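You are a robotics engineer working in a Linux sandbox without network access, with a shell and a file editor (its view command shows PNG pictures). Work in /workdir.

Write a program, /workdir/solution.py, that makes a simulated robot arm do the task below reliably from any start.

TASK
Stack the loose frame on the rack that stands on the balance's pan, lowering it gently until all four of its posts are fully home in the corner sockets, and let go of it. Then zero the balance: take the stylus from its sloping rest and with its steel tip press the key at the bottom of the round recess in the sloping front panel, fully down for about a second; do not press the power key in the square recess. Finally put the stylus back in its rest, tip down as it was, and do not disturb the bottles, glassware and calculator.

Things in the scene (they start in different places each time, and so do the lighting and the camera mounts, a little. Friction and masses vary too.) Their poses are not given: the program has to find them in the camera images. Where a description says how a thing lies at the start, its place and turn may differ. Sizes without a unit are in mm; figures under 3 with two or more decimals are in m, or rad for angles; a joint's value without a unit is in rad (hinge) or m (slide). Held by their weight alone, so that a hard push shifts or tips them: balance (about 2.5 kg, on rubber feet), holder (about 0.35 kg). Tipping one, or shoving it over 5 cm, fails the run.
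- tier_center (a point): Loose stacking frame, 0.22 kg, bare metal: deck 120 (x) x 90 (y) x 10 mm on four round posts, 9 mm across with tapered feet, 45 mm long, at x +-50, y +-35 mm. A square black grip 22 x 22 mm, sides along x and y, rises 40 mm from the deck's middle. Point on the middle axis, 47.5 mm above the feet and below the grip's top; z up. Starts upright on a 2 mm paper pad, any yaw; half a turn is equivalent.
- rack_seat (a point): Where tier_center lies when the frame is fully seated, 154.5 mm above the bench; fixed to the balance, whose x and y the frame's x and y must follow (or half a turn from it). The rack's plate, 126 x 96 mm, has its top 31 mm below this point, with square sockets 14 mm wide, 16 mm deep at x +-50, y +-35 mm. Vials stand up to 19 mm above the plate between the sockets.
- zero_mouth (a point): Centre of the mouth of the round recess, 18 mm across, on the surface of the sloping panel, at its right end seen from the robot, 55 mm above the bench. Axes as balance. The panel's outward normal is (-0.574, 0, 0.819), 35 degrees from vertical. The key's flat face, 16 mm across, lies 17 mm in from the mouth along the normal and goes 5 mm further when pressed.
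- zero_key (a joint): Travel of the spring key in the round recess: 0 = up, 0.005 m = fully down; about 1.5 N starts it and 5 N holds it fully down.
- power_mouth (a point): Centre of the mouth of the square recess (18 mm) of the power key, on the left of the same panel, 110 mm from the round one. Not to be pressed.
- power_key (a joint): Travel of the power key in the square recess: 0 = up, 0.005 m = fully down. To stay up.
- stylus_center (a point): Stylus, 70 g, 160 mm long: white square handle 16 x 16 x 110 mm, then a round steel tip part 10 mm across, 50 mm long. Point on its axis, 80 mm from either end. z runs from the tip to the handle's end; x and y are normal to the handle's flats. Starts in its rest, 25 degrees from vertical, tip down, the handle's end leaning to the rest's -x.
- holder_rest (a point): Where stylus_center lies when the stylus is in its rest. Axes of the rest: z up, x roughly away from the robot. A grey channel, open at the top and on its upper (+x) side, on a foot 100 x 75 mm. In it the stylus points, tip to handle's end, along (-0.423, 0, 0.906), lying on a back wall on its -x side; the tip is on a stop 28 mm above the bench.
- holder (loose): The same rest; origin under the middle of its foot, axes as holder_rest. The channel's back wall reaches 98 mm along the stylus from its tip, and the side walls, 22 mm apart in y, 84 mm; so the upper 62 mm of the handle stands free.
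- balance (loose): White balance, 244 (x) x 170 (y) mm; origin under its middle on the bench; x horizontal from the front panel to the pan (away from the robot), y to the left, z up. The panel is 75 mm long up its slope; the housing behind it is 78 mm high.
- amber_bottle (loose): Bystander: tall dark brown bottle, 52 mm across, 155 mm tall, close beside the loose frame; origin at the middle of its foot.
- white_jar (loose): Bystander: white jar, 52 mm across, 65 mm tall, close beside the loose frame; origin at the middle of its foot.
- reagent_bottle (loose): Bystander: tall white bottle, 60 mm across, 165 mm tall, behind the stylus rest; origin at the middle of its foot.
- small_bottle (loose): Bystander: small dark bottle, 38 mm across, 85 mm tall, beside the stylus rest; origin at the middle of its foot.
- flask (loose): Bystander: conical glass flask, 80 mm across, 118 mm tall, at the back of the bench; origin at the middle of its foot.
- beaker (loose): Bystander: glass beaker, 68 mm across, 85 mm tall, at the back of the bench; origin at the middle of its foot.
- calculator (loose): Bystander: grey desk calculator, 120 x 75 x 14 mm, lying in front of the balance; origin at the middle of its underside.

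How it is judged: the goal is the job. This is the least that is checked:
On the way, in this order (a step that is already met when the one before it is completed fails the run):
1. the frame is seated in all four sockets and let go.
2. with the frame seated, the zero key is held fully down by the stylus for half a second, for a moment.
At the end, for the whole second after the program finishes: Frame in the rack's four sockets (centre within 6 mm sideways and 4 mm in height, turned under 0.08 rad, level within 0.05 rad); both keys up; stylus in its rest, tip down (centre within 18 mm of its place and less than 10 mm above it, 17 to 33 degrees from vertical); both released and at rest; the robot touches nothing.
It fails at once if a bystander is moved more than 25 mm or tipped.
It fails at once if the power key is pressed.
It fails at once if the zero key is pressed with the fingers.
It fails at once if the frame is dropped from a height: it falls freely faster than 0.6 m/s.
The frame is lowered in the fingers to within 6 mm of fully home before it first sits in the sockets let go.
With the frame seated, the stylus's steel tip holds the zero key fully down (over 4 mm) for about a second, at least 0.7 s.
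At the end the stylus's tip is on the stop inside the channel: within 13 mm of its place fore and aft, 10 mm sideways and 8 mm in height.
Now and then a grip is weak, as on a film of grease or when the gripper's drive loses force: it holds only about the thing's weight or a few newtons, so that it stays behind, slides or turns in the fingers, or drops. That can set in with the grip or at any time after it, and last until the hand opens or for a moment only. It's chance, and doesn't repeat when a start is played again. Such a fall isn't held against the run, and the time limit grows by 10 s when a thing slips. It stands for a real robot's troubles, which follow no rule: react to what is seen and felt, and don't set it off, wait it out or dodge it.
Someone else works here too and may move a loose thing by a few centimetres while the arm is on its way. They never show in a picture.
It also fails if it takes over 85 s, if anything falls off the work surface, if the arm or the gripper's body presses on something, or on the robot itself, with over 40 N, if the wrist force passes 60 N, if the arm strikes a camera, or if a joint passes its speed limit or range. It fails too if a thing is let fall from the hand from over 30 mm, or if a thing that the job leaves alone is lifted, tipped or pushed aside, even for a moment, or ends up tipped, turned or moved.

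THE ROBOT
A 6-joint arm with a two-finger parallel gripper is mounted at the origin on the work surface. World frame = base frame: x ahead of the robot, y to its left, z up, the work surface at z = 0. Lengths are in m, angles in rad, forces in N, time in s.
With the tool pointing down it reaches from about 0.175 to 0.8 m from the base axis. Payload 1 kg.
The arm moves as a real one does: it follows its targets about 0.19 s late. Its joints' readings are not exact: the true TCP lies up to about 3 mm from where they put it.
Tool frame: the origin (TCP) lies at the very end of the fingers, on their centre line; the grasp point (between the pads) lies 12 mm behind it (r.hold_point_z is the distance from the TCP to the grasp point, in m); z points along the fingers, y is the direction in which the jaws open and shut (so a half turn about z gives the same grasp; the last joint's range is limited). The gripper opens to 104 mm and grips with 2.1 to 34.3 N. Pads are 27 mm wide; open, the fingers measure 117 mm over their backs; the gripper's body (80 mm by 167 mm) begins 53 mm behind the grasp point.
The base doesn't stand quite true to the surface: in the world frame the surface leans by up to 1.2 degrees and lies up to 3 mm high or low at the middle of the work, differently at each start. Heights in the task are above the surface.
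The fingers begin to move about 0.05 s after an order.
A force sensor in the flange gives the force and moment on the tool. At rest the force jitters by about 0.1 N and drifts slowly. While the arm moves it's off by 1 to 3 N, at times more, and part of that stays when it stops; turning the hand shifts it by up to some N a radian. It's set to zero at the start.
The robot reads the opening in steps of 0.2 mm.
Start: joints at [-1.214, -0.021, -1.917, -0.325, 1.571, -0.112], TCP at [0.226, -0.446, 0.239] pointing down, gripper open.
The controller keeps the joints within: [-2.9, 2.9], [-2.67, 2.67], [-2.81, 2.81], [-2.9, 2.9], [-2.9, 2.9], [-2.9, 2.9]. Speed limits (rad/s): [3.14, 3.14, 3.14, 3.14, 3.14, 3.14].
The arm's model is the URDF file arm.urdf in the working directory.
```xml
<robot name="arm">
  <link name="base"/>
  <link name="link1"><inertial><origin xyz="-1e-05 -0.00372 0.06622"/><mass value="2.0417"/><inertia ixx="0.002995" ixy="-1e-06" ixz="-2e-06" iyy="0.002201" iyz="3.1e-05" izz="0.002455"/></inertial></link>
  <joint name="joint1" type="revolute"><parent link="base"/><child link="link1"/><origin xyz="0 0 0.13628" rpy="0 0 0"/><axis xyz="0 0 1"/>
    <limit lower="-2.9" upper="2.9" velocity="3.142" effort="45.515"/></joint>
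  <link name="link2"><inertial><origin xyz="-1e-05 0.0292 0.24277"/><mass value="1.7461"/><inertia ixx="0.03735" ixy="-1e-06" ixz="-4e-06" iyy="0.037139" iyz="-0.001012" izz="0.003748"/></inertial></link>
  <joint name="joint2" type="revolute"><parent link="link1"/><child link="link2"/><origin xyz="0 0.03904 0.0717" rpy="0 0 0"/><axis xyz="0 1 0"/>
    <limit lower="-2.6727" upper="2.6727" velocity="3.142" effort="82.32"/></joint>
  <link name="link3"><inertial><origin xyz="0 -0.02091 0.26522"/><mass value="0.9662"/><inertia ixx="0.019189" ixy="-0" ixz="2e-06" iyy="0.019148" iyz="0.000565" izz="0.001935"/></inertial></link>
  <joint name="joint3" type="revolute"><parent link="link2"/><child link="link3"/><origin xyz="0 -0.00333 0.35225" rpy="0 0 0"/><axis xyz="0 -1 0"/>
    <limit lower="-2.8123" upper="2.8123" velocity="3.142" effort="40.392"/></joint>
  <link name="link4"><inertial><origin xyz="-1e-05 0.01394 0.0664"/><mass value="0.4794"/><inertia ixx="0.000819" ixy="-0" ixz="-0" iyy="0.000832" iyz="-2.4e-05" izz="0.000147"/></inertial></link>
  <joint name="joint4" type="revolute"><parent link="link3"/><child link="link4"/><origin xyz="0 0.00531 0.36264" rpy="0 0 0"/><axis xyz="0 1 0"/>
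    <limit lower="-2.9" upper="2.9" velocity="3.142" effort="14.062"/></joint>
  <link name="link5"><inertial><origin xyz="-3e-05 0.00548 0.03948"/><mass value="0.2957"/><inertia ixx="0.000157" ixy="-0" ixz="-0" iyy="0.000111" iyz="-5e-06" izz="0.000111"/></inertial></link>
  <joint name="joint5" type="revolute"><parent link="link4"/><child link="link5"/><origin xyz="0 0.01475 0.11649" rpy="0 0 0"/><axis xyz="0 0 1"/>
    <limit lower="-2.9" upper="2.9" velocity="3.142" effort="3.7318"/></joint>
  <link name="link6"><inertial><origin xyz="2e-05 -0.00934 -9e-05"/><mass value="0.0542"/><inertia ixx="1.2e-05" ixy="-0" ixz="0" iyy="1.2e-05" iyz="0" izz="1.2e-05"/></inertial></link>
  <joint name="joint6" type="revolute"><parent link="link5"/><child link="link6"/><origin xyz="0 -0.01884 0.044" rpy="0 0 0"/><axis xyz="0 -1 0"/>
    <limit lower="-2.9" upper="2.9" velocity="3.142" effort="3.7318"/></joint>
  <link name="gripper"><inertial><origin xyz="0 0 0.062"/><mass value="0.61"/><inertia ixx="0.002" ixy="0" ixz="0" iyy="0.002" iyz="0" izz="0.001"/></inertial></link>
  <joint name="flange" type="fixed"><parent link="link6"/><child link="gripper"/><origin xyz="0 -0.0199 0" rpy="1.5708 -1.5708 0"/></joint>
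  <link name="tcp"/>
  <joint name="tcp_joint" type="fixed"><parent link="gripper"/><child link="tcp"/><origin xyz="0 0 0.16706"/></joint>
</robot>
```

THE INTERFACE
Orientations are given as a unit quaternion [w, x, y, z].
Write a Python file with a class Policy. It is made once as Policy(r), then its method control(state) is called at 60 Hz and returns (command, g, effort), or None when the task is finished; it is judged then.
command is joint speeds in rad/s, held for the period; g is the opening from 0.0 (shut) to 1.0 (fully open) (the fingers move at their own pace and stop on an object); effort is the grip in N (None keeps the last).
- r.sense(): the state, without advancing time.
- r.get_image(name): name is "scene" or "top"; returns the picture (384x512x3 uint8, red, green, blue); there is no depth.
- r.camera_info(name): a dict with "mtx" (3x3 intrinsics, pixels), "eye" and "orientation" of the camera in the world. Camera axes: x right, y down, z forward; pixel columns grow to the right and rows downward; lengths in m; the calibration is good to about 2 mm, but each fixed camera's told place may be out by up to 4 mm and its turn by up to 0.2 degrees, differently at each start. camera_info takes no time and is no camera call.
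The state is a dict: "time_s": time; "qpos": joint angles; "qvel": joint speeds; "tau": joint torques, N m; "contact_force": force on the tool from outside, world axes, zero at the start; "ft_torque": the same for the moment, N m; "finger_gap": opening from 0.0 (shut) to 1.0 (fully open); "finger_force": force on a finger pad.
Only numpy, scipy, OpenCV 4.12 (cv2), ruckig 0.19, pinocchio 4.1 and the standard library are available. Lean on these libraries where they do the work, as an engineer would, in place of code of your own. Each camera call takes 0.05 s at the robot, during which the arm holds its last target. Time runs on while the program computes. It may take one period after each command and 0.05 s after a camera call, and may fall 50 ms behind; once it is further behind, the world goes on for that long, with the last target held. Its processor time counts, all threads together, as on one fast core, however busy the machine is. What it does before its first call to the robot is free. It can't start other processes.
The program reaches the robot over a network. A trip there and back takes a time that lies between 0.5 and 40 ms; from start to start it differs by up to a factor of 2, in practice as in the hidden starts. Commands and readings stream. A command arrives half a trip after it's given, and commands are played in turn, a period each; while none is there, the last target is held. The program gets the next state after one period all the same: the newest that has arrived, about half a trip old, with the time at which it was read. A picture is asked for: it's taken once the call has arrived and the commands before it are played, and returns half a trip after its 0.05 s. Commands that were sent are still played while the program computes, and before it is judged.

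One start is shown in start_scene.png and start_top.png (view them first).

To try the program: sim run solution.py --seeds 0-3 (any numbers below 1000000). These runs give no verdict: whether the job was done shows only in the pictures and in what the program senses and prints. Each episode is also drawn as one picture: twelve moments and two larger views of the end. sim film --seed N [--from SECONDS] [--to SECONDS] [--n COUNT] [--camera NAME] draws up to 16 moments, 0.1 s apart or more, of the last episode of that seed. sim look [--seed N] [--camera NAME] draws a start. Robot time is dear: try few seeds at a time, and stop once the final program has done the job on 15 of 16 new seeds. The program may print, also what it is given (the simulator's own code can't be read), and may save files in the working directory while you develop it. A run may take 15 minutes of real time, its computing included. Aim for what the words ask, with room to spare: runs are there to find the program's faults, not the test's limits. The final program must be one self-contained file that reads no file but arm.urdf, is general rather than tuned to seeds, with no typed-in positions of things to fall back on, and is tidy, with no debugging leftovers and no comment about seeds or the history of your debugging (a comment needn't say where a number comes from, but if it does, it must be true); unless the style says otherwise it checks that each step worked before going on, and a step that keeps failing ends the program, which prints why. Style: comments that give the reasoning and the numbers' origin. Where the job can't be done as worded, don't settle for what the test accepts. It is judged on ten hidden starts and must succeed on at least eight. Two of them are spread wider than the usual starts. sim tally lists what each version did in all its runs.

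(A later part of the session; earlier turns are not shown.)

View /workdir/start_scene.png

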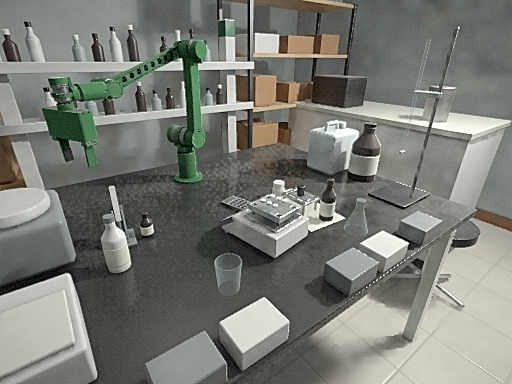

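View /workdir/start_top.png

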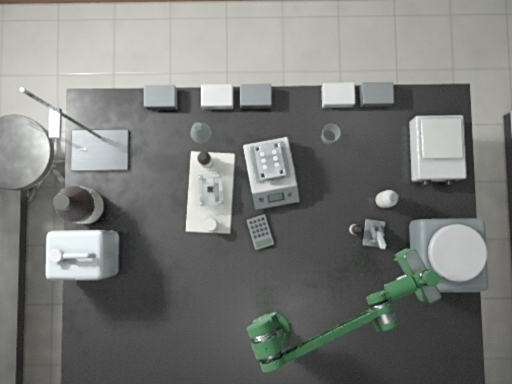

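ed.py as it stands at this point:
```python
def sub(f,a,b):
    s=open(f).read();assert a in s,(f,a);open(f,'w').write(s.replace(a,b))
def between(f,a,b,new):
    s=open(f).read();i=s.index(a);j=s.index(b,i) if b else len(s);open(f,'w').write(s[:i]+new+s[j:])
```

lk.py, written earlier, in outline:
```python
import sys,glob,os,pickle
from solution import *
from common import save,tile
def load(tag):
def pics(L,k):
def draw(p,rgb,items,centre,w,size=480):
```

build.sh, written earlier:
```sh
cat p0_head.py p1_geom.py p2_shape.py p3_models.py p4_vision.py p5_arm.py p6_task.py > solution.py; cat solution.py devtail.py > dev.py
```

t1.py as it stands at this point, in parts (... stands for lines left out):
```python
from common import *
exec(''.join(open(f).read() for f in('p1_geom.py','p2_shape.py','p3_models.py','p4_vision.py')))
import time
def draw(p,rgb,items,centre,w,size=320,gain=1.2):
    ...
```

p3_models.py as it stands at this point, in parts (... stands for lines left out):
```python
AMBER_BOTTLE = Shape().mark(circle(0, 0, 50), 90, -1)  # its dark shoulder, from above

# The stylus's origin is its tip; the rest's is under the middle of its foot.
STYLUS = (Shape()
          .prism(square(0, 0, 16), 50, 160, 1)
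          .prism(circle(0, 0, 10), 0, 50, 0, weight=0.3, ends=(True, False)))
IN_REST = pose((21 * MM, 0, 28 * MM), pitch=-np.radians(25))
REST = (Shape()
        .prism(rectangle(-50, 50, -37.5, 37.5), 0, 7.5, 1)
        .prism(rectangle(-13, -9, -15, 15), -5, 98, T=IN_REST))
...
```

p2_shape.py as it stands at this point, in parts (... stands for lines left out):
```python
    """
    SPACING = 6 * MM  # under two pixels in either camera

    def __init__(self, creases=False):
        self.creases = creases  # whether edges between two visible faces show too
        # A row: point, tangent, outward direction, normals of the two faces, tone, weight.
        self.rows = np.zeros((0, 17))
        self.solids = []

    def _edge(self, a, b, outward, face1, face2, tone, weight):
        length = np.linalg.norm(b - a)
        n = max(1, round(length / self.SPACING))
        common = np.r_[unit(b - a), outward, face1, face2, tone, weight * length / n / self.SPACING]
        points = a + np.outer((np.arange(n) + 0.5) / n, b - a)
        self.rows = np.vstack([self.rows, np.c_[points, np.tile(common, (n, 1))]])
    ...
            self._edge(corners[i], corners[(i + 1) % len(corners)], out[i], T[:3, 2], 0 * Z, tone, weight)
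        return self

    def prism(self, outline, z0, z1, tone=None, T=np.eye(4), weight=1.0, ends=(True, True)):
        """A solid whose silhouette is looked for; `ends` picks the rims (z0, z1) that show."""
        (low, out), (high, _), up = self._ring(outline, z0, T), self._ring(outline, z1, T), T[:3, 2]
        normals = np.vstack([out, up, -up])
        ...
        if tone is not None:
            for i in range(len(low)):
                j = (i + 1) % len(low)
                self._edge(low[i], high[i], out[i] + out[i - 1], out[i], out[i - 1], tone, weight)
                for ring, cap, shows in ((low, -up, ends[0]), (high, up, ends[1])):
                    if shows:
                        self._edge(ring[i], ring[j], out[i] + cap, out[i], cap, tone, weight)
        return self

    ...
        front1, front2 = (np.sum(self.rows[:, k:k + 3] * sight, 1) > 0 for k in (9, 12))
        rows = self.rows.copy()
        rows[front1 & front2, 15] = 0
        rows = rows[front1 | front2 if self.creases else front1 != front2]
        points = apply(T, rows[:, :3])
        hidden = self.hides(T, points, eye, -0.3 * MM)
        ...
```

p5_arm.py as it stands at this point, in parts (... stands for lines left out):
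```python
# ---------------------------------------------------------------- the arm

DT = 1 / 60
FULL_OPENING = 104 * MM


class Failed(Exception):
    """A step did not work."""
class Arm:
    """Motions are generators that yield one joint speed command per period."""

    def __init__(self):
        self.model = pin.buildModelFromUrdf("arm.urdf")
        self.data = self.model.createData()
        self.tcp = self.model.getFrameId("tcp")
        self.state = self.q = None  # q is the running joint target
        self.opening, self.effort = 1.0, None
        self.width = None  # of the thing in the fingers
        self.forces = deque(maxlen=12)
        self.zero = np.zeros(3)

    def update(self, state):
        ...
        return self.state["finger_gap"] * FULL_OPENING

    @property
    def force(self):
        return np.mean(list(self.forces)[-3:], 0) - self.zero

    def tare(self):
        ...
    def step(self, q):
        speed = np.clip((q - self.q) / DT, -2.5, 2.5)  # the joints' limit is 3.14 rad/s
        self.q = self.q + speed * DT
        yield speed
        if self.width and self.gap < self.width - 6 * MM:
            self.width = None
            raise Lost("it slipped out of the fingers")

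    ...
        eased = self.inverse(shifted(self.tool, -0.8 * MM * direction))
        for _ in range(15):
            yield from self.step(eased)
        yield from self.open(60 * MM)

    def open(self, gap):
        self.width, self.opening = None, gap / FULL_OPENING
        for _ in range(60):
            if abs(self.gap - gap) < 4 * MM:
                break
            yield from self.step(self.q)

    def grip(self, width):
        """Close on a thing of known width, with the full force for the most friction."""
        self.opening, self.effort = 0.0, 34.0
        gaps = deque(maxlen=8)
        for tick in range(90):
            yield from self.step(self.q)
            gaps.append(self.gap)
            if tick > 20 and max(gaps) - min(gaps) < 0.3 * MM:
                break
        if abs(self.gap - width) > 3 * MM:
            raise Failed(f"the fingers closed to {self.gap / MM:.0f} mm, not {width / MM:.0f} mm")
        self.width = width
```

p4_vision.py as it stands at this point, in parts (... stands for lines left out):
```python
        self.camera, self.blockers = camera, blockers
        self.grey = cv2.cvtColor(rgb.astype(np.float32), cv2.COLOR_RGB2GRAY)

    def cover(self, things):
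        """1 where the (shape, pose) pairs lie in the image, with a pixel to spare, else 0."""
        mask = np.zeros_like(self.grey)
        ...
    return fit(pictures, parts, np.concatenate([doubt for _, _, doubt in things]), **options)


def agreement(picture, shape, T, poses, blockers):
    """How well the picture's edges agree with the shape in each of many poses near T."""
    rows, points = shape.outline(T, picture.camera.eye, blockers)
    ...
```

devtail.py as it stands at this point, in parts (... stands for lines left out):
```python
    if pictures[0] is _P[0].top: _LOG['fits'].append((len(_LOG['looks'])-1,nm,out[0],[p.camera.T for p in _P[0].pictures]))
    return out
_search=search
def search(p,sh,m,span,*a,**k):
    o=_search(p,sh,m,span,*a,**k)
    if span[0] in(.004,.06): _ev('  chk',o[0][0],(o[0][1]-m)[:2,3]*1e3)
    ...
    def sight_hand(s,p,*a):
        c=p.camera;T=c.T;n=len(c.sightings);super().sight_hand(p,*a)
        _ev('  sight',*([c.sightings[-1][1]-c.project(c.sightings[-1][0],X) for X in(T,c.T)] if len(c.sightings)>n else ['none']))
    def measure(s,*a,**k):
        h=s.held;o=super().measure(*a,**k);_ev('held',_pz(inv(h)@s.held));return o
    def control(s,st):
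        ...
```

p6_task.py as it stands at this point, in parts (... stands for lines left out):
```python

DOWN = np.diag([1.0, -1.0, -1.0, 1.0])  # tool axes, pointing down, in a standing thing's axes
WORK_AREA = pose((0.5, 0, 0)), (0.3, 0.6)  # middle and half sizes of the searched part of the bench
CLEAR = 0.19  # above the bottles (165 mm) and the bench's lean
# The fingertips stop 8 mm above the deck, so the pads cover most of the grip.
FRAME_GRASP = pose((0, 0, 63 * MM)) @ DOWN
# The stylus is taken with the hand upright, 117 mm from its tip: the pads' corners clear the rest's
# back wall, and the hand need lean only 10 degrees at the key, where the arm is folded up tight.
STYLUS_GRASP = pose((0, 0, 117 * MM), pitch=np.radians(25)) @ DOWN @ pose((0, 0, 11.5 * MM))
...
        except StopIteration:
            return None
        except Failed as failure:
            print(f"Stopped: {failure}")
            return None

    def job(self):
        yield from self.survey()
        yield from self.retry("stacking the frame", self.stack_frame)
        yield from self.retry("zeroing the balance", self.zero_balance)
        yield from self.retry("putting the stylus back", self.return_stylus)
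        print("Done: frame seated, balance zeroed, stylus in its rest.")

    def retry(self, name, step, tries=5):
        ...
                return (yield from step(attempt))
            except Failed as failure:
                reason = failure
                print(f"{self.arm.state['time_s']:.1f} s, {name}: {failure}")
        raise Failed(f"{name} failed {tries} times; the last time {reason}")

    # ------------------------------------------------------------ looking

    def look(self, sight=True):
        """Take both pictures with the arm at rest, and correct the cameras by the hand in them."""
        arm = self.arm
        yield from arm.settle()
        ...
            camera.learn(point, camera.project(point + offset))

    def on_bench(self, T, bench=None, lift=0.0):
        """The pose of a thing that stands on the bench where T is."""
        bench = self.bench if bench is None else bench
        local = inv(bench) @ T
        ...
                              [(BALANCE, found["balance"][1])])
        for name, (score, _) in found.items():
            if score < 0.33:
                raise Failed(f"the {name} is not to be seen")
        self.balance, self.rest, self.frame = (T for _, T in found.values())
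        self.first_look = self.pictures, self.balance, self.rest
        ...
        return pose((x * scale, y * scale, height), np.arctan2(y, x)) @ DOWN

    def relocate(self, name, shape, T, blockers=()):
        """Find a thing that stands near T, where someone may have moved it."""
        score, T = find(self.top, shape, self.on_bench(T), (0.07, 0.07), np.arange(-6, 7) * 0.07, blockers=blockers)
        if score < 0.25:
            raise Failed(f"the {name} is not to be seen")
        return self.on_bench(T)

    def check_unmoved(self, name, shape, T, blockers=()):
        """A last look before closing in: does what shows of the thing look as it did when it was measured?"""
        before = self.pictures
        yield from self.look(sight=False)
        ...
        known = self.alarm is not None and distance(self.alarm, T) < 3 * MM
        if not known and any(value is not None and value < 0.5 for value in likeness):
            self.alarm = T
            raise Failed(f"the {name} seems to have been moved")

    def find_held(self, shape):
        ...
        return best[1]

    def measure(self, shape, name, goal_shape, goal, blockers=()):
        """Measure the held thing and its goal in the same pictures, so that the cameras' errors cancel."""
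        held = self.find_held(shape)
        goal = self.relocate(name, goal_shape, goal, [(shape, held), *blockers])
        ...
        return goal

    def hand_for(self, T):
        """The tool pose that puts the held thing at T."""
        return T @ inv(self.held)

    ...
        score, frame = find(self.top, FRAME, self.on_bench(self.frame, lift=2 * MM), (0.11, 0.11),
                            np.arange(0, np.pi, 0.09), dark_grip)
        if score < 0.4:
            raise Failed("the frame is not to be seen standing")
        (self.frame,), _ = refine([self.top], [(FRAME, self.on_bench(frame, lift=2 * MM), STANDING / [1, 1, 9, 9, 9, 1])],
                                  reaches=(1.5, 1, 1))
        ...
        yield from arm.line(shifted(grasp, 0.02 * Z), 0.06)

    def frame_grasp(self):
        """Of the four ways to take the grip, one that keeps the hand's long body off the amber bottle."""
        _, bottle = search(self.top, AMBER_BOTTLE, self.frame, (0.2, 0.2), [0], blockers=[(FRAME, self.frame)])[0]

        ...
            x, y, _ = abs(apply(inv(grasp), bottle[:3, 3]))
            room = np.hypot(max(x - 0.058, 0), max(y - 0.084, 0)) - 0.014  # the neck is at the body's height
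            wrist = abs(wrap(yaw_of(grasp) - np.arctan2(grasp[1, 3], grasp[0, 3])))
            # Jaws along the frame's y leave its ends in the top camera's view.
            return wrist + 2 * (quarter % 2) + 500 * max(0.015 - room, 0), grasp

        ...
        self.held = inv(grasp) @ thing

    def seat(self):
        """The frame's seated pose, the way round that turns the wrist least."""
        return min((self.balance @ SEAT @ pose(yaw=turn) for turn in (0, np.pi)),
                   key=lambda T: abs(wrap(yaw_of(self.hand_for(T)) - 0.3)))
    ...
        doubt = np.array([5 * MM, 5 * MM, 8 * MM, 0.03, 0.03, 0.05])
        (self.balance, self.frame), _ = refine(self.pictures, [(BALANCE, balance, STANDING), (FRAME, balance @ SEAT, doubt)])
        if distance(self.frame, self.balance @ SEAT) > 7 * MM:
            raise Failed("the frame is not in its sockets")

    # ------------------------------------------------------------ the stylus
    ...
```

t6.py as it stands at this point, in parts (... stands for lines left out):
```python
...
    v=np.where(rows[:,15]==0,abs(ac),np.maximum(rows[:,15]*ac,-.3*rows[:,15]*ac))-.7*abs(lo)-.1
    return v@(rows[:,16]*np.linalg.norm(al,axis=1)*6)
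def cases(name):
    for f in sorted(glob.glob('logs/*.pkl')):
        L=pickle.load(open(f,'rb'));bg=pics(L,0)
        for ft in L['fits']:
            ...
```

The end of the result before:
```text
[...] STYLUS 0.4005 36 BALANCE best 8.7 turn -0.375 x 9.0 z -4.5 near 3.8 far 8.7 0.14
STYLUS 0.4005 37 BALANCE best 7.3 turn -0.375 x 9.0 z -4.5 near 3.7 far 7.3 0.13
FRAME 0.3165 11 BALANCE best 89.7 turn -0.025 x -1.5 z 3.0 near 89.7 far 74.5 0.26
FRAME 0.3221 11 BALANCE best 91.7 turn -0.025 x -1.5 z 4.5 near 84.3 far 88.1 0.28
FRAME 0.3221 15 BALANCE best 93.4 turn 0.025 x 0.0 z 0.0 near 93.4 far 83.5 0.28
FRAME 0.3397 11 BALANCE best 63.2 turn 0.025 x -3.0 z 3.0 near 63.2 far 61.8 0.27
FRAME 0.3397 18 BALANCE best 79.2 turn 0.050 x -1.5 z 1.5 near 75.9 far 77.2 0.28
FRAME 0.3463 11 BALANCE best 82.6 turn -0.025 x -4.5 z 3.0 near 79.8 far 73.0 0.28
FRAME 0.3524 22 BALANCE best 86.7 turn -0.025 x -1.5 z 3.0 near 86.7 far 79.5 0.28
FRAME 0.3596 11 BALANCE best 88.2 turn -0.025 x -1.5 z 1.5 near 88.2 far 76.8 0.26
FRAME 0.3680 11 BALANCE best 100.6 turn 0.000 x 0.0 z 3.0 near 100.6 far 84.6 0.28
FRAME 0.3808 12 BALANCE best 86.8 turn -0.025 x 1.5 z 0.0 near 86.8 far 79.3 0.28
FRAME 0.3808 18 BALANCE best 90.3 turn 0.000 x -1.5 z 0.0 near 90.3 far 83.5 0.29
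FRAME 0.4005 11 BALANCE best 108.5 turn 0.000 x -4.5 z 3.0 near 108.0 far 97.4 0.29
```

```bash
cd /workdir; python3 - <<'E'
from ed import *
f='p3_models.py'
between(f,'STYLUS = (Shape()','IN_REST =','''STYLUS = (Shape()
          .prism(square(0, 0, 16), 50, 160, 1, creases=True, end_weight=3)
          .prism(circle(0, 0, 10), 0, 50, 0, weight=0.5, ends=(True, False)))
LYING = pose((0, 0, 8 * MM), pitch=-np.pi / 2)
''')
f='p2_shape.py'
sub(f,'''    def __init__(self, creases=False):
        self.creases = creases  # whether edges between two visible faces show too
        # A row: point, tangent, outward direction, normals of the two faces, tone, weight.
        self.rows = np.zeros((0, 17))''','''    def __init__(self):
        # A row: point, tangent, outward direction, normals of the two faces, tone, weight, crease.
        self.rows = np.zeros((0, 18))''')
sub(f,"face1, face2, tone, weight):","face1, face2, tone, weight, crease=False):")
sub(f,"weight * length / n / self.SPACING]","weight * length / n / self.SPACING, crease]")
sub(f,'''weight=1.0, ends=(True, True)):
        """A solid whose silhouette is looked for; `ends` picks the rims (z0, z1) that show."""''','''weight=1.0, ends=(True, True), end_weight=1.0,
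              creases=False):
        """A solid whose silhouette is looked for, and with `creases` the edges between its visible sides.

        `ends` picks the rims (z0, z1) that show.
        """''')
sub(f,"out[i], out[i - 1], tone, weight)","out[i], out[i - 1], tone, weight, creases)")
sub(f,"out[i], cap, tone, weight)","out[i], cap, tone, weight * end_weight)")
sub(f,"rows[front1 | front2 if self.creases else front1 != front2]","rows[(front1 != front2) | (front1 & (rows[:, 17] > 0))]")

f='p4_vision.py'
sub(f,'''    def cover(self, things):''','''    def slopes(self, knee, background=None):
        """The image's gradient, levelling off at `knee` grey levels so that no glint outvotes the rest.

        Edges that the background picture has too are left out.
        """
        def gradient(grey):
            return np.dstack([cv2.Sobel(grey, cv2.CV_32F, k, 1 - k, ksize=1, scale=0.5) for k in (1, 0)])

        slope = gradient(self.grey)
        new = size = np.hypot(slope[..., 0], slope[..., 1]) + 1e-3
        if background is not None:
            change = slope - gradient(background.grey)
            new = np.minimum(size, np.hypot(change[..., 0], change[..., 1]))
        return slope * (new / (new + knee) / size)[..., None]

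    def cover(self, things):''')
between(f,'def agreement(','def search(','''def agreement(camera, slopes, shape, T, poses, blockers):
    """Roughly, how many pixels of the shape's outline a picture bears out, in each of many poses near T."""
    rows, points = shape.outline(T, camera.eye, blockers)
    if not len(rows):
        return np.zeros(len(poses))
    _, normals, along = edge_normals(camera.project, rows, points, T)
    pixels = camera.project(rows[:, :3] @ poses[:, :3, :3].transpose(0, 2, 1) + poses[:, None, :3, 3])
    gx, gy = cv2.split(sample(slopes, pixels))
    fall, askew = -gx * normals[:, 0] - gy * normals[:, 1], abs(gx * normals[:, 1] - gy * normals[:, 0])
    tone = rows[:, 15]
    # An edge of the wrong tone counts a little: glare can make the bench brighter than anything.
    votes = np.where(tone == 0, abs(fall), np.maximum(tone * fall, -0.3 * tone * fall)) - 0.7 * askew - 0.1
    return votes @ (rows[:, 16] * np.linalg.norm(along, axis=1) * Shape.SPACING / MM)


def translations(offsets):
    poses = np.tile(np.eye(4), (len(offsets), 1, 1))
    poses[:, :3, 3] = offsets
    return poses


''')

f='p5_arm.py'
sub(f,'''        self.width = None  # of the thing in the fingers
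''','''        self.width = None  # of the thing in the fingers
        self.faltered = False  # whether the grip has been weak since the thing was last measured
''')
sub(f,'''    @property
    def force(self):''','''    @property
    def weak(self):
        """A sound grip reads within 1 N of what was asked for."""
        return bool(self.width) and self.state["finger_force"] < GRIP_FORCE - 2.5

    @property
    def force(self):''')
sub(f,"FULL_OPENING = 104 * MM\n","FULL_OPENING = 104 * MM\nGRIP_FORCE = 34.0  # all the gripper has; both things are solid\n")
sub(f,'''        yield speed
''','''        yield speed
        self.faltered |= self.weak
''')
between(f,'    def line(','    def rise(','''    def line(self, T, speed=0.25, limit=None, stop=lambda: False):
        """A straight move, cut short by `stop`; returns whether it got there.

        With a force `limit` it keeps watch until the lagging arm has arrived, and on meeting
        something backs off and fails.
        """
        start = self.target
        change = np.r_[start[:3, :3].T @ (T[:3, 3] - start[:3, 3]), pin.log3(start[:3, :3].T @ T[:3, :3])]
        length = max(np.linalg.norm(change[:3]), 0.2 * np.linalg.norm(change[3:]), 1e-6)
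        self.inverse(T)
        for share in self._profile(length, speed, 1.0) + [1.0] * (20 if limit else 0):
            yield from self.step(self.inverse(nudge(start, share * change)))
            if limit and np.linalg.norm(self.force) > limit:
                back = self.inverse(shifted(self.tool, -8 * MM * unit(T[:3, 3] - start[:3, 3])))
                for _ in range(20):
                    yield from self.step(back)
                raise Failed("the hand met something on its way")
            if stop():
                return False
        return True

''')
between(f,'    def open(',None,'''    def open(self, gap):
        self.width, self.opening = None, gap / FULL_OPENING
        for _ in range(60):
            if self.gap > gap - 4 * MM:
                break
            yield from self.step(self.q)

    def grip(self, width):
        """Close on a thing of known width."""
        self.opening, self.effort = 0.0, GRIP_FORCE
        gaps = deque(maxlen=8)
        for tick in range(90):
            yield from self.step(self.q)
            gaps.append(self.gap)
            if tick > 20 and max(gaps) - min(gaps) < 0.3 * MM:
                break
        if abs(self.gap - width) > 3 * MM:
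            raise Failed(f"the fingers closed to {self.gap / MM:.0f} mm, not {width / MM:.0f} mm")
        self.width, self.faltered = width, False

''')
sub(f,"self.open(60 * MM)","self.open(OPENING)")
sub(f,"GRIP_FORCE = 34.0","OPENING = 66 * MM  # 22 mm of room each side of the frame's grip, and narrow enough among the bottles\nGRIP_FORCE = 34.0")
E
cat > p6_task.py <<'E'

# ---------------------------------------------------------------- the job

DOWN = np.diag([1.0, -1.0, -1.0, 1.0])  # tool axes, pointing down, in a standing thing's axes
PADS = pose((0, 0, -11.5 * MM))  # the grasp point in tool axes
WORK_AREA = pose((0.5, 0, 0)), (0.3, 0.6)  # middle and half sizes of the searched part of the bench
CLEAR = 0.19  # above the bottles (165 mm) and the bench's lean
EMPTY_HEIGHT = 0.235  # for the empty hand, which must also clear the seated frame (203 mm)
STYLUS_HEIGHT = CLEAR + 0.105  # the stylus's tip hangs 95 mm below the fingertips
# The fingertips stop 8 mm above the deck, so the pads cover most of the grip.
FRAME_GRASP = pose((0, 0, 63 * MM)) @ DOWN
# The stylus is taken with the hand upright, 117 mm from its tip: the pads' corners clear the rest's
# back wall, and the hand need lean only 10 degrees at the key, where the arm is folded up tight.
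STYLUS_GRASP = pose((0, 0, 117 * MM), pitch=np.radians(25)) @ DOWN @ inv(PADS)
# Off the bench it is taken with the hand leaning 35 degrees and the pads' corners 2 mm above the
# bench; held like that it can still be brought to the key and into the rest.
LYING_GRASP = pose((11.5 * MM, 0, 115 * MM), pitch=np.radians(55)) @ DOWN @ inv(PADS)
# Doubts: three shifts and three turns. A thing in the pads can slide in x and z and turn about y.
STANDING = np.array([8 * MM, 8 * MM, 1.5 * MM, 0.002, 0.002, 0.05])
HELD = np.array([2 * MM, 0.7 * MM, 2 * MM, 0.003, 0.003, 0.006])
SLIPPED = np.array([2 * MM, 0.7 * MM, 2 * MM, 0.003, 0.02, 0.006])


class Policy:
    def __init__(self, r):
        self.r, self.arm = r, Arm()
        self.cameras = self.top = self.pictures = self.first_look = self.parking = None
        self.bench = np.eye(4)
        self.balance = self.frame = self.rest = None  # poses in the world
        self.held = None  # the held thing's pose in tool axes
        self.lost = False  # a thing has slipped out and may lie anywhere
        self.regrip = False  # the stylus must go back to its rest to be taken afresh
        self.alarm = None  # where a thing was when it last seemed to have been moved
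        self.missed = None  # the tool pose that the last failed insertion aimed for
        self.steps = self.job()

    def control(self, state):
        self.arm.update(state)
        try:
            return next(self.steps), self.arm.opening, self.arm.effort
        except StopIteration:
            return None
        except Failed as failure:
            print(f"Stopped: {failure}")
            return None

    def job(self):
        yield from self.retry("surveying the bench", self.survey)
        yield from self.retry("stacking the frame", self.stack_frame)
        yield from self.retry("zeroing the balance", self.zero_balance)
        yield from self.retry("putting the stylus back", self.return_stylus)
        print("Done: frame seated, balance zeroed, stylus in its rest.")

    def retry(self, name, step, tries=5):
        """Each step starts from whatever state the last try left, so it can simply be run again."""
        for attempt in range(tries):
            try:
                return (yield from step(attempt))
            except Failed as failure:
                reason = failure
                self.lost |= isinstance(failure, Lost)
                print(f"{self.arm.state['time_s']:.1f} s, {name}: {failure}")
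        raise Failed(f"{name} failed {tries} times, the last time because {reason}")

    # ------------------------------------------------------------ looking

    def look(self, sight=True):
        """Take both pictures with the arm at rest, and correct the cameras by the hand in them."""
        arm = self.arm
        yield from arm.settle()
        self.cameras = self.cameras or {name: Camera(self.r.camera_info(name)) for name in HAND_SEEN}
        images = {name: self.r.get_image(name) for name in self.cameras}
        yield from arm.wait(2 * DT)
        links, hand = arm.bodies()
        self.pictures = [Picture(self.cameras[name], image, links + hand) for name, image in images.items()]
        self.top = self.pictures[0]
        if sight:
            for name, picture in zip(images, self.pictures):
                self.sight_hand(picture, HAND_SEEN[name], links)

    def sight_hand(self, picture, shape, links):
        camera, tool, slopes, offset = picture.camera, self.arm.tool, picture.slopes(20), np.zeros(3)
        for size in (1.5 * MM, 0.3 * MM):
            offsets = offset + np.mgrid[-9:10, -9:10].reshape(2, -1).T * size @ camera.T[:3, :2].T
            scores = agreement(camera, slopes, shape, tool, translations(offsets) @ tool, links)
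            offset = offsets[scores.argmax()]
        if scores.max() > 12:
            point = apply(tool, (0, 0, -0.15))
            camera.learn(point, camera.project(point + offset))

    def view(self, T=None, short=0.15):
        """Look at the thing at T with the hand empty, or at the whole bench from the start pose."""
        arm = self.arm
        yield from arm.open(OPENING)
        yield from arm.rise(EMPTY_HEIGHT)
        yield from arm.swing(self.parking if T is None else self.viewpoint(T, EMPTY_HEIGHT, short))
        yield from self.look()
        # The first reading is some mrad off the controller's target; at rest after a move they agree.
        arm.q = np.array(arm.state["qpos"])

    def viewpoint(self, T, height, short):
        """A hand pose near the thing at T that stays `short` of it in the top picture."""
        eye, place = self.cameras["top"].eye, T[:3, 3]
        seen = place * (1 - short / np.linalg.norm(place[:2]))
        lid = height + 0.167
        x, y, _ = eye + (seen - eye) * (eye[2] - lid) / (eye[2] - seen[2])
        scale = max(1, 0.28 / np.hypot(x, y))  # any nearer, the arm is folded up
        return pose((x * scale, y * scale, height), np.arctan2(y, x)) @ DOWN

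    def on_bench(self, T, bench=None, lift=0.0):
        """The pose of a thing that stands on the bench where T is."""
        bench = self.bench if bench is None else bench
        local = inv(bench) @ T
        return bench @ pose((*local[:2, 3], lift), yaw_of(local))

    def survey(self, attempt):
        self.parking = self.arm.tool
        yield from self.look()
        middle, span = WORK_AREA
        facing = np.arange(-0.8, 0.81, 0.08)  # the balance and the rest face the robot
        found = {"balance": find(self.top, BALANCE, middle, span, facing),
                 "rest": find(self.top, FULL_REST, middle, span, facing)}
        found["frame"] = find(self.top, FRAME, middle, span, HALF_TURN, dark_grip, [(BALANCE, found["balance"][1])])
        for name, (score, _) in found.items():
            if score < 0.33:  # true matches score 0.45 to 0.75
                raise Failed(f"the {name} is not to be seen")
        self.balance, self.rest, self.frame = (T for _, T in found.values())
        self.first_look = self.pictures, self.balance, self.rest
        self.level_bench()

    def level_bench(self):
        """Fit the bench's height and lean to the first pictures, with the cameras as now corrected."""
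        pictures, balance, rest = self.first_look

        def standing(T, k):
            return lambda x: self.on_bench(T @ pose((x[k], x[k + 1], 0), x[k + 2]),
                                           nudge(WORK_AREA[0], np.r_[0, 0, x[:3], 0]))

        (self.bench, _), _ = fit(pictures, [(BALANCE, standing(balance, 3)), (FULL_REST, standing(rest, 6))],
                                 [3 * MM, 0.012, 0.012] + [0.01, 0.01, 0.05] * 2, reaches=(3, 3, 2, 1.5, 1))

    def relocate(self, name, shape, T, blockers=()):
        """Find a thing that stands near T, where someone may have moved it."""
        score, T = find(self.top, shape, self.on_bench(T), (0.075, 0.075), np.arange(-6, 7) * 0.07, blockers=blockers)
        if score < 0.22:
            raise Failed(f"the {name} is not to be seen")
        return self.on_bench(T)

    def check_unmoved(self, name, shape, T, blockers=()):
        """A last look before closing in: does what shows of the thing look as it did when it was measured?"""
        before = self.pictures
        yield from self.look(sight=False)
        likeness = [now.likeness(then, (shape, T), blockers) for now, then in zip(self.pictures, before)]
        # If the last alarm was false, as the measurement since has shown, this one is too.
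        known = self.alarm is not None and distance(self.alarm, T) < 3 * MM
        if not known and any(value is not None and value < 0.6 for value in likeness):
            self.alarm = T
            raise Failed(f"the {name} seems to have been moved")

    def find_held(self, shape):
        """The held thing's rough pose and the doubt about it: it may have slid or turned in the pads.

        A turn and a shift can look alike, so the pose from the grasp stands unless another is
        much better borne out, or somewhat better after the grip has been felt to weaken.
        """
        pads = self.arm.tool @ PADS
        held = inv(PADS) @ self.held
        slopes = [now.slopes(10, then) for now, then in zip(self.pictures, self.first_look[0])]

        def best(xs, zs, turns):
            slides = np.array([(x, 0, z) for x in xs for z in zs]) * MM
            options = []
            for turn in turns:
                T = pose(pitch=turn) @ held
                poses = pads @ translations(slides) @ T
                scores = sum(agreement(p.camera, s, shape, pads @ T, poses, p.blockers)
                             for p, s in zip(self.pictures, slopes))
                scores *= 1 - 0.1 * (slides[:, 0] / 0.01) ** 2  # gravity pulls along the fingers
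                options.append((scores.max(), poses[scores.argmax()]))
            return max(options, key=lambda pair: pair[0])

        near = best(np.arange(-6, 6.1), np.arange(-5, 5.1), [0])
        far = best(np.arange(-10, 10.1, 2), np.arange(-16, 36.1, 2), np.arange(-0.6, 0.61, 0.03))
        if far[0] > (1.15 if self.arm.faltered else 1.4) * near[0] + 4:
            return far[1], SLIPPED
        return near[1], HELD

    def measure(self, shape, name, goal_shape, goal, blockers=()):
        """Measure the held thing and its goal in the same pictures, so that the cameras' errors cancel."""
        held, doubt = self.find_held(shape)
        goal = self.relocate(name, goal_shape, goal, [(shape, held), *blockers])
        pads = self.arm.tool @ PADS
        parts = [(shape, lambda x: nudge(pads, x[:6]) @ inv(pads) @ held),
                 (goal_shape, lambda x: nudge(goal, x[6:12]))]
        (held, goal), quality = fit(self.pictures, parts, np.r_[doubt, STANDING], (2, 1.5, 1, 1), blockers)
        if quality[1].max() < 0.4:
            raise Failed(f"the pictures do not show the {name} clearly")
        if quality[0].max() > 0.3:  # else the pose from the grasp is the better guess; touch will tell
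            self.held = inv(self.arm.tool) @ held
        self.arm.faltered = False
        return goal

    # ------------------------------------------------------------ handling

    def hand_for(self, T):
        """The tool pose that puts the held thing at T."""
        return T @ inv(self.held)

    def take(self, grasp, width, thing, away):
        """Go down onto a thing, grip it and lift it by the vector `away`."""
        arm = self.arm
        arm.tare()
        yield from arm.line(shifted(grasp, 0.05 * Z), 0.2, stop=lambda: np.linalg.norm(arm.force) > 12)
        yield from arm.line(grasp, 0.06, limit=6)
        for _ in range(3):
            yield from arm.grip(width)
            self.held = inv(grasp) @ thing  # the pads square it up and centre it
            yield from arm.line(shifted(grasp, away), 0.06, stop=lambda: arm.weak)
            if not arm.weak:
                return
            print(f"{arm.state['time_s']:.1f} s: the grip is weak; setting the thing down to take it again")
            arm.width = None
            yield from arm.line(grasp, 0.04)
            yield from arm.settle()
            yield from arm.open(width + 20 * MM)
        raise Failed("the grip stays weak")

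    def insert(self, name, home, depth, force, speed, probe):
        """Feed the held thing along -z of `home` into an opening `depth` deep, until it bottoms.

        Returns whether `force` was met there, with the thing still in. If it stops on the rim
        it is drawn back; when a fresh look then leads to the same aim, the opening is felt
        for at `probe` to each side.
        """
        arm, out, aim = self.arm, home[:3, 2], self.hand_for(home)
        sides = [(0, 0)]
        if self.missed is not None and distance(self.missed, aim) < 3.5 * MM:
            sides = [(1, 0), (-1, 0), (0, 1), (0, -1), (2, 0), (-2, 0)]
        for side in sides:
            entry = shifted(aim, home[:3, :2] @ side * probe + (depth + 6 * MM) * out)
            arm.tare()
            yield from arm.line(entry, 0.06, limit=5)
            yield from arm.wait(0.1)
            arm.tare()
            met = yield from arm.push(-out, depth + 13 * MM, force, speed)
            short = (arm.tool[:3, 3] - aim[:3, 3]) @ out
            if short < 6 * MM:
                self.missed = None
                return met
            yield from arm.line(shifted(arm.target, (depth + 7 * MM - short) * out), 0.06)
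            yield from arm.wait(0.3)
        self.missed = aim
        raise Failed(f"the {name} stopped {short / MM:.0f} mm short")

    # ------------------------------------------------------------ the frame

    def stack_frame(self, attempt):
        if not self.arm.width:
            yield from self.locate_frame()
            if self.seated():
                return (yield from self.view(self.rest))
            yield from self.take_frame()
        yield from self.seat_frame()
        yield from self.view(self.rest)
        self.balance = self.relocate("balance", BALANCE, self.balance, [(FRAME, self.frame)])
        (self.balance,), _ = refine(self.pictures, [(BALANCE, self.balance, STANDING)], blockers=[(FRAME, self.frame)])
        self.frame = self.frame_on_rack(self.balance @ SEAT)
        if not self.seated():
            raise Failed("the frame is not in its sockets")

    def seated(self):
        """Seen from afar this is good to some 4 mm; a frame that stands on the plate is 16 mm high."""
        offset = inv(self.balance @ SEAT) @ self.frame
        return np.linalg.norm(offset[:3, 3]) < 9 * MM and abs(wrap(yaw_of(offset), np.pi)) < 0.1

    def frame_on_rack(self, T):
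        """The frame's pose near T, with its height from the scene camera."""
        offsets = np.mgrid[-4:5:2, -4:5:2, -4:37:2].reshape(3, -1).T * MM
        poses = translations(offsets) @ T
        scores = sum(agreement(now.camera, now.slopes(10, then), FRAME, T, poses, now.blockers)
                     for now, then in zip(self.pictures, self.first_look[0]))
        return poses[scores.argmax()]

    def locate_frame(self):
        if self.lost:
            yield from self.view()
            self.balance = self.relocate("balance", BALANCE, self.balance)
            places = [(self.on_bench(WORK_AREA[0]), WORK_AREA[1], [(BALANCE, self.balance)]),
                      (self.balance @ pose((0, 0, PLATE_Z * MM)), (0.08, 0.08), [])]
            _, self.frame = max((find(self.top, FRAME, middle, span, HALF_TURN, dark_grip, blockers)
                                 for middle, span, blockers in places), key=lambda pair: pair[0])
            self.lost = False
        yield from self.view(self.frame)
        self.level_bench()
        on_rack = self.frame[2, 3] > 0.06
        lift = SEAT[2, 3] if on_rack else 2 * MM
        score, frame = find(self.top, FRAME, self.on_bench(self.frame, lift=lift), (0.11, 0.11), HALF_TURN, dark_grip)
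        if score < 0.4:
            self.lost = True
            raise Failed("the frame is not to be seen standing")
        (self.frame,), _ = refine([self.top], [(FRAME, self.on_bench(frame, lift=lift), STANDING * [1, 1, .1, .1, .1, 1])],
                                  reaches=(1.5, 1, 1))
        if on_rack:
            self.frame = self.frame_on_rack(self.frame)

    def take_frame(self):
        grasp = self.frame_grasp()
        yield from self.arm.swing(shifted(grasp, Z * max(CLEAR - grasp[2, 3], 0.065)))
        yield from self.check_unmoved("frame", FRAME, self.frame)
        yield from self.take(grasp, 22 * MM, self.frame, 0.02 * Z)

    def frame_grasp(self):
        """Of the four ways to take the grip, one that keeps the hand's long body off the amber bottle."""
        _, bottle = search(self.top, AMBER_BOTTLE, self.on_bench(self.frame), (0.2, 0.2), [0],
                           blockers=[(FRAME, self.frame)])[0]

        def cost(quarter):
            grasp = self.frame @ pose(yaw=quarter * np.pi / 2) @ FRAME_GRASP
            x, y, _ = abs(apply(inv(grasp), bottle[:3, 3]))
            room = np.hypot(max(x - 0.058, 0), max(y - 0.084, 0)) - 0.014  # the neck is at the body's height
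            wrist = abs(wrap(yaw_of(grasp) - np.arctan2(grasp[1, 3], grasp[0, 3])))
            # Jaws along the frame's y leave its ends in the top camera's view.
            return wrist + 2 * (quarter % 2) + 500 * max(0.015 - room, 0), grasp

        return min(map(cost, range(4)), key=lambda pair: pair[0])[1]

    def seat(self):
        """The frame's seated pose, the way round that turns the wrist least."""
        return min((self.balance @ SEAT @ pose(yaw=turn) for turn in (0, np.pi)),
                   key=lambda T: abs(wrap(yaw_of(self.hand_for(T)) - 0.3)))

    def seat_frame(self):
        arm = self.arm
        yield from arm.rise(CLEAR + 0.065)
        # In front of the balance the frame shows against the dark bench and hides nothing of the rack.
        front = shifted(self.seat(), -0.245 * self.balance[:3, 0])
        yield from arm.swing(self.hand_for(shifted(front, Z * (CLEAR - front[2, 3]))))
        yield from self.look()
        self.level_bench()
        self.balance = self.measure(FRAME, "balance", BALANCE, self.balance)
        home, up = self.seat(), self.balance[:3, 2]
        yield from arm.line(self.hand_for(shifted(home, 0.055 * up)))  # the feet pass 20 mm above the vials
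        yield from self.check_unmoved("balance", BALANCE, self.balance, [(FRAME, arm.tool @ self.held)])
        met = yield from self.insert("frame", home, SOCKET_DEPTH, 4.0, 9 * MM, 4 * MM)
        # In a weak grip the frame slides before 4 N is reached, but the sockets still take its 2.2 N.
        if not met and arm.force @ up < 1.2:
            arm.faltered = True
            raise Failed("the sockets' floors were not felt")
        yield from arm.let_go(-up)
        self.frame = home
        yield from arm.line(shifted(arm.target, 0.07 * up))

    # ------------------------------------------------------------ the stylus

    def stylus_in_rest(self):
        """Find the rest in the latest pictures, and tell whether the stylus lies in it as it should."""
        rest = self.relocate("rest", FULL_REST, self.rest)
        (rest,), _ = refine(self.pictures, [(FULL_REST, rest, STANDING)])
        doubt = np.array([3 * MM] * 3 + [0.02] * 3)
        (base, stylus), quality = refine(self.pictures, [(REST, rest, STANDING), (STYLUS, rest @ IN_REST, doubt)])
        there = quality[1, 0] > 0.4 and distance(stylus, base @ IN_REST) < 10 * MM
        self.rest = rest if there else base
        return there

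    def take_stylus(self):
        """From its rest, which the latest pictures must show, or else from the bench."""
        self.regrip = False
        if not self.stylus_in_rest():
            return (yield from self.pick_up_stylus())
        stylus = self.rest @ IN_REST
        grasp = stylus @ STYLUS_GRASP
        yield from self.arm.swing(shifted(grasp, 0.085 * Z))
        yield from self.check_unmoved("stylus", FULL_REST, self.rest)
        # Along the channel until the tip is off its stop; straight up then leads away from the back wall.
        yield from self.take(grasp, 16 * MM, stylus, 0.02 * stylus[:3, 2] + 2 * MM * stylus[:3, 0])

    def pick_up_stylus(self):
        yield from self.view()
        middle, span = WORK_AREA
        score, stylus = find(self.top, STYLUS, self.on_bench(middle) @ LYING, span, np.arange(0, 2 * np.pi, 0.05),
                             blockers=[(BALANCE, self.balance)])
        if score < 0.4:
            raise Failed("the stylus is neither in its rest nor lying on the bench")
        flat = self.on_bench(stylus @ inv(LYING))
        (stylus,), _ = refine([self.top], [(STYLUS, flat @ LYING, [0.1 * MM, 5 * MM, 5 * MM, 0.05, 1e-4, 1e-4])])
        grasp = stylus @ LYING_GRASP
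        # Bottles, labels and the balance are white, so anything white under the hand is in the way.
        under = self.top.cover([(HAND, grasp)]) * self.top.free([(STYLUS, stylus)]) > 0
        white = self.top.grey[under] > 0.85 * sample(self.top.grey, self.top.camera.project(apply(stylus, [[0, 0, 0.1]]))[None])[0, 0]
        if white.mean() > 0.05:
            raise Failed("the stylus lies too close to other things to be picked up")
        yield from self.arm.swing(shifted(grasp, Z * (EMPTY_HEIGHT - grasp[2, 3])))
        yield from self.take(grasp, 16 * MM, stylus, 0.02 * Z)

    def zero_balance(self, attempt):
        arm = self.arm
        if arm.width and (self.regrip or arm.weak):
            yield from self.put_stylus_down()
        if not arm.width:
            if attempt:
                yield from self.view(self.rest)
            yield from self.take_stylus()
            yield from arm.rise(STYLUS_HEIGHT)
            yield from arm.swing(pose((0, 0, STYLUS_HEIGHT - self.before_key()[2, 3])) @ self.before_key())
        yield from arm.line(self.before_key())
        yield from self.look()
        self.balance = self.measure(STYLUS, "balance", BALANCE, self.balance, [(FRAME, self.balance @ SEAT)])
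        bottom = self.balance @ ZERO_MOUTH @ pose((0, 0, -KEY_BOTTOM))
        out = bottom[:3, 2]
        # A stylus that has swung down in the pads would need more lean than the arm has room for.
        if arm.weak or self.hand_for(bottom)[:3, 2] @ self.balance[:3, 0] > np.sin(0.35):
            self.regrip = True
            raise Failed("the stylus is held too badly to press with")
        # The key needs 5 N to stay down; 0.85 s plus the way in and out makes about a second.
        met = yield from self.insert("stylus's tip", bottom, KEY_BOTTOM, 6.5, 12 * MM, 5 * MM)
        pressed = met and (yield from arm.hold(-out, 5.5, 0.85))
        yield from arm.line(shifted(arm.target, (KEY_BOTTOM + 0.025) * out), 0.08)
        if not pressed:
            self.regrip = arm.faltered = True
            raise Failed("the stylus gave way before the key was down")

    def before_key(self):
        """70 mm out from the recess both cameras see the stylus, and the top one the panel too."""
        return self.hand_for(self.balance @ ZERO_MOUTH @ pose((0, 0, 0.07)))

    def put_stylus_down(self):
        arm = self.arm
        yield from arm.rise(STYLUS_HEIGHT)
        # Leaning the hand brings the stylus out from under it, into the top camera's view.
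        yield from arm.swing(self.viewpoint(self.rest, STYLUS_HEIGHT, 0.2) @ pose(pitch=0.25))
        yield from self.look()
        self.rest = self.measure(STYLUS, "rest", REST, self.rest)
        home = self.rest @ IN_REST @ pose((1.5 * MM, 0, 0))  # just off the back wall
        # Rather than lean the hand far, stand the stylus up by as much as 14 degrees; let go, it falls back.
        lean = np.arcsin(self.hand_for(home)[:3, 2] @ self.rest[:3, 0])
        home = home @ pose(pitch=np.clip(lean - 0.2, 0, 0.25))
        above = self.hand_for(shifted(home, 0.05 * home[:3, 2] + 0.07 * Z))
        yield from arm.swing(shifted(above, Z * max(STYLUS_HEIGHT - 0.02 - above[2, 3], 0)))
        yield from arm.line(above)
        yield from self.check_unmoved("rest", REST, self.rest, [(STYLUS, arm.tool @ self.held)])
        # The tight part is the last 34 mm, from where the square handle enters between the side walls.
        yield from self.insert("stylus", home, 34 * MM, 2.0, 15 * MM, 3 * MM)
        yield from arm.let_go(-home[:3, 2])

    def return_stylus(self, attempt):
        if attempt and not self.arm.width:
            yield from self.view(self.rest)
            if self.stylus_in_rest():
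                return
            yield from self.pick_up_stylus()
        yield from self.put_stylus_down()
        yield from self.view(self.rest)
        if not self.stylus_in_rest():
            raise Failed("the stylus is not in its rest")
E
python3 - <<'E'
from ed import *
sub('p6_task.py',"CLEAR = 0.19","HALF_TURN = np.arange(0, np.pi, 0.09)  # the frame's yaws; a step moves its corners two pixels\nCLEAR = 0.19")
sub('devtail.py',"    def measure(s","""    def find_held(s,sh):
        T,d=super().find_held(sh);_ev('rough',_pz(inv(s.arm.tool@s.held)@T),'SLIP' if d is SLIPPED else '');return T,d
    def frame_on_rack(s,T):
        o=super().frame_on_rack(T);_ev('onrack',_pz(inv(T)@o));return o
    def measure(s""")
E
sh build.sh
cat > t7.py <<'E'
from lk import *
import time,solution as S
class R: pass
p=Policy(R())
for f in sorted(glob.glob('logs/*.pkl')):
    L=pickle.load(open(f,'rb'));bg=pics(L,0);p.first_look=bg,None,None;print('==',f)
    for ft in L['fits']:
        k=ft[0];l=L['looks'][k];p.pictures=pics(L,k);p.top=p.pictures[0];p.arm.update(l['st']);p.bench=l['bench'];t=time.time()
        if len(ft[1])==2 and ft[1][0] in('STYLUS','FRAME'):
            sh=getattr(S,ft[1][0]);p.held=h=inv(STYLUS_GRASP) if sh is STYLUS else l['held'];T,d=p.find_held(sh)
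            g=p.measure(sh,'x',getattr(S,ft[1][1]),ft[2][1],[(FRAME,l['frame'])] if ft[1]==['STYLUS','BALANCE'] else []);e=inv(h)@p.held
            print('%.0f'%l['st']['time_s'],ft[1],'SLIP' if d is SLIPPED else '',(inv(p.arm.tool@h)@T)[:3,3]*1e3,e[:3,3]*1e3,round(e[0,2],3),'%.2f'%(time.time()-t))
        if ft[1]==['BALANCE','FRAME']:
            T=ft[2][0]@SEAT;print('onrack',(inv(T)@p.frame_on_rack(T))[:3,3]*1e3,(inv(T)@p.frame_on_rack(shifted(T,-.016*Z)))[:3,3]*1e3)
        if ft[1] in(['REST','STYLUS'],['FULL_REST']):
            p.rest=ft[2][0];print('inrest',p.stylus_in_rest())
        if ft[1]==['STYLUS','REST']:
            p.rest=ft[2][1];print('empty rest ->',p.stylus_in_rest())
    o=[]
    for k,l in enumerate(L['looks']):
        P=pics(L,k);p.arm.update(l['st']);links,_=p.arm.bodies()
        for n,q in zip(HAND_SEEN,P):
            tool=p.arm.tool;offs=np.mgrid[-9:10,-9:10].reshape(2,-1).T*.5*MM@q.camera.T[:3,:2].T
            sc=agreement(q.camera,q.slopes(20),HAND_SEEN[n],tool,translations(offs)@tool,links);o.append([sc.max(),*(offs[sc.argmax()]@q.camera.T[:3,:2]*1e3)])
    o=np.array(o).reshape(-1,6);print('sight min',o.min(0)[[0,3]],'mean',o.mean(0),'std',o.std(0))
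E
python3 t7.py
```

```text
== logs/0.3165-0.0231.pkl
11 ['FRAME', 'BALANCE']  [ 1.  0. -4.] [ 1.95 -0.14 -4.21] -0.0 0.55
onrack [ 0. -0.  0.] [ 0. -0.  0.]
inrest True
28 ['STYLUS', 'BALANCE']  [1.27 0.   2.72] [ 1.18 -0.06  2.31] 0.0 0.33
36 ['STYLUS', 'REST']  [-0.48 -0.    1.33] [-0.14  0.02  1.31] -0.0 0.21
Traceback (most recent call last):
  File "/workdir/t7.py", line 18, in <module>
    p.rest=ft[2][1];print('empty rest ->',p.stylus_in_rest())
                                          ~~~~~~~~~~~~~~~~^^
  File "/workdir/solution.py", line 1046, in stylus_in_rest
    rest = self.relocate("rest", FULL_REST, self.rest)
  File "/workdir/solution.py", line 835, in relocate
    raise Failed(f"the {name} is not to be seen")
solution.Failed: the rest is not to be seen
```

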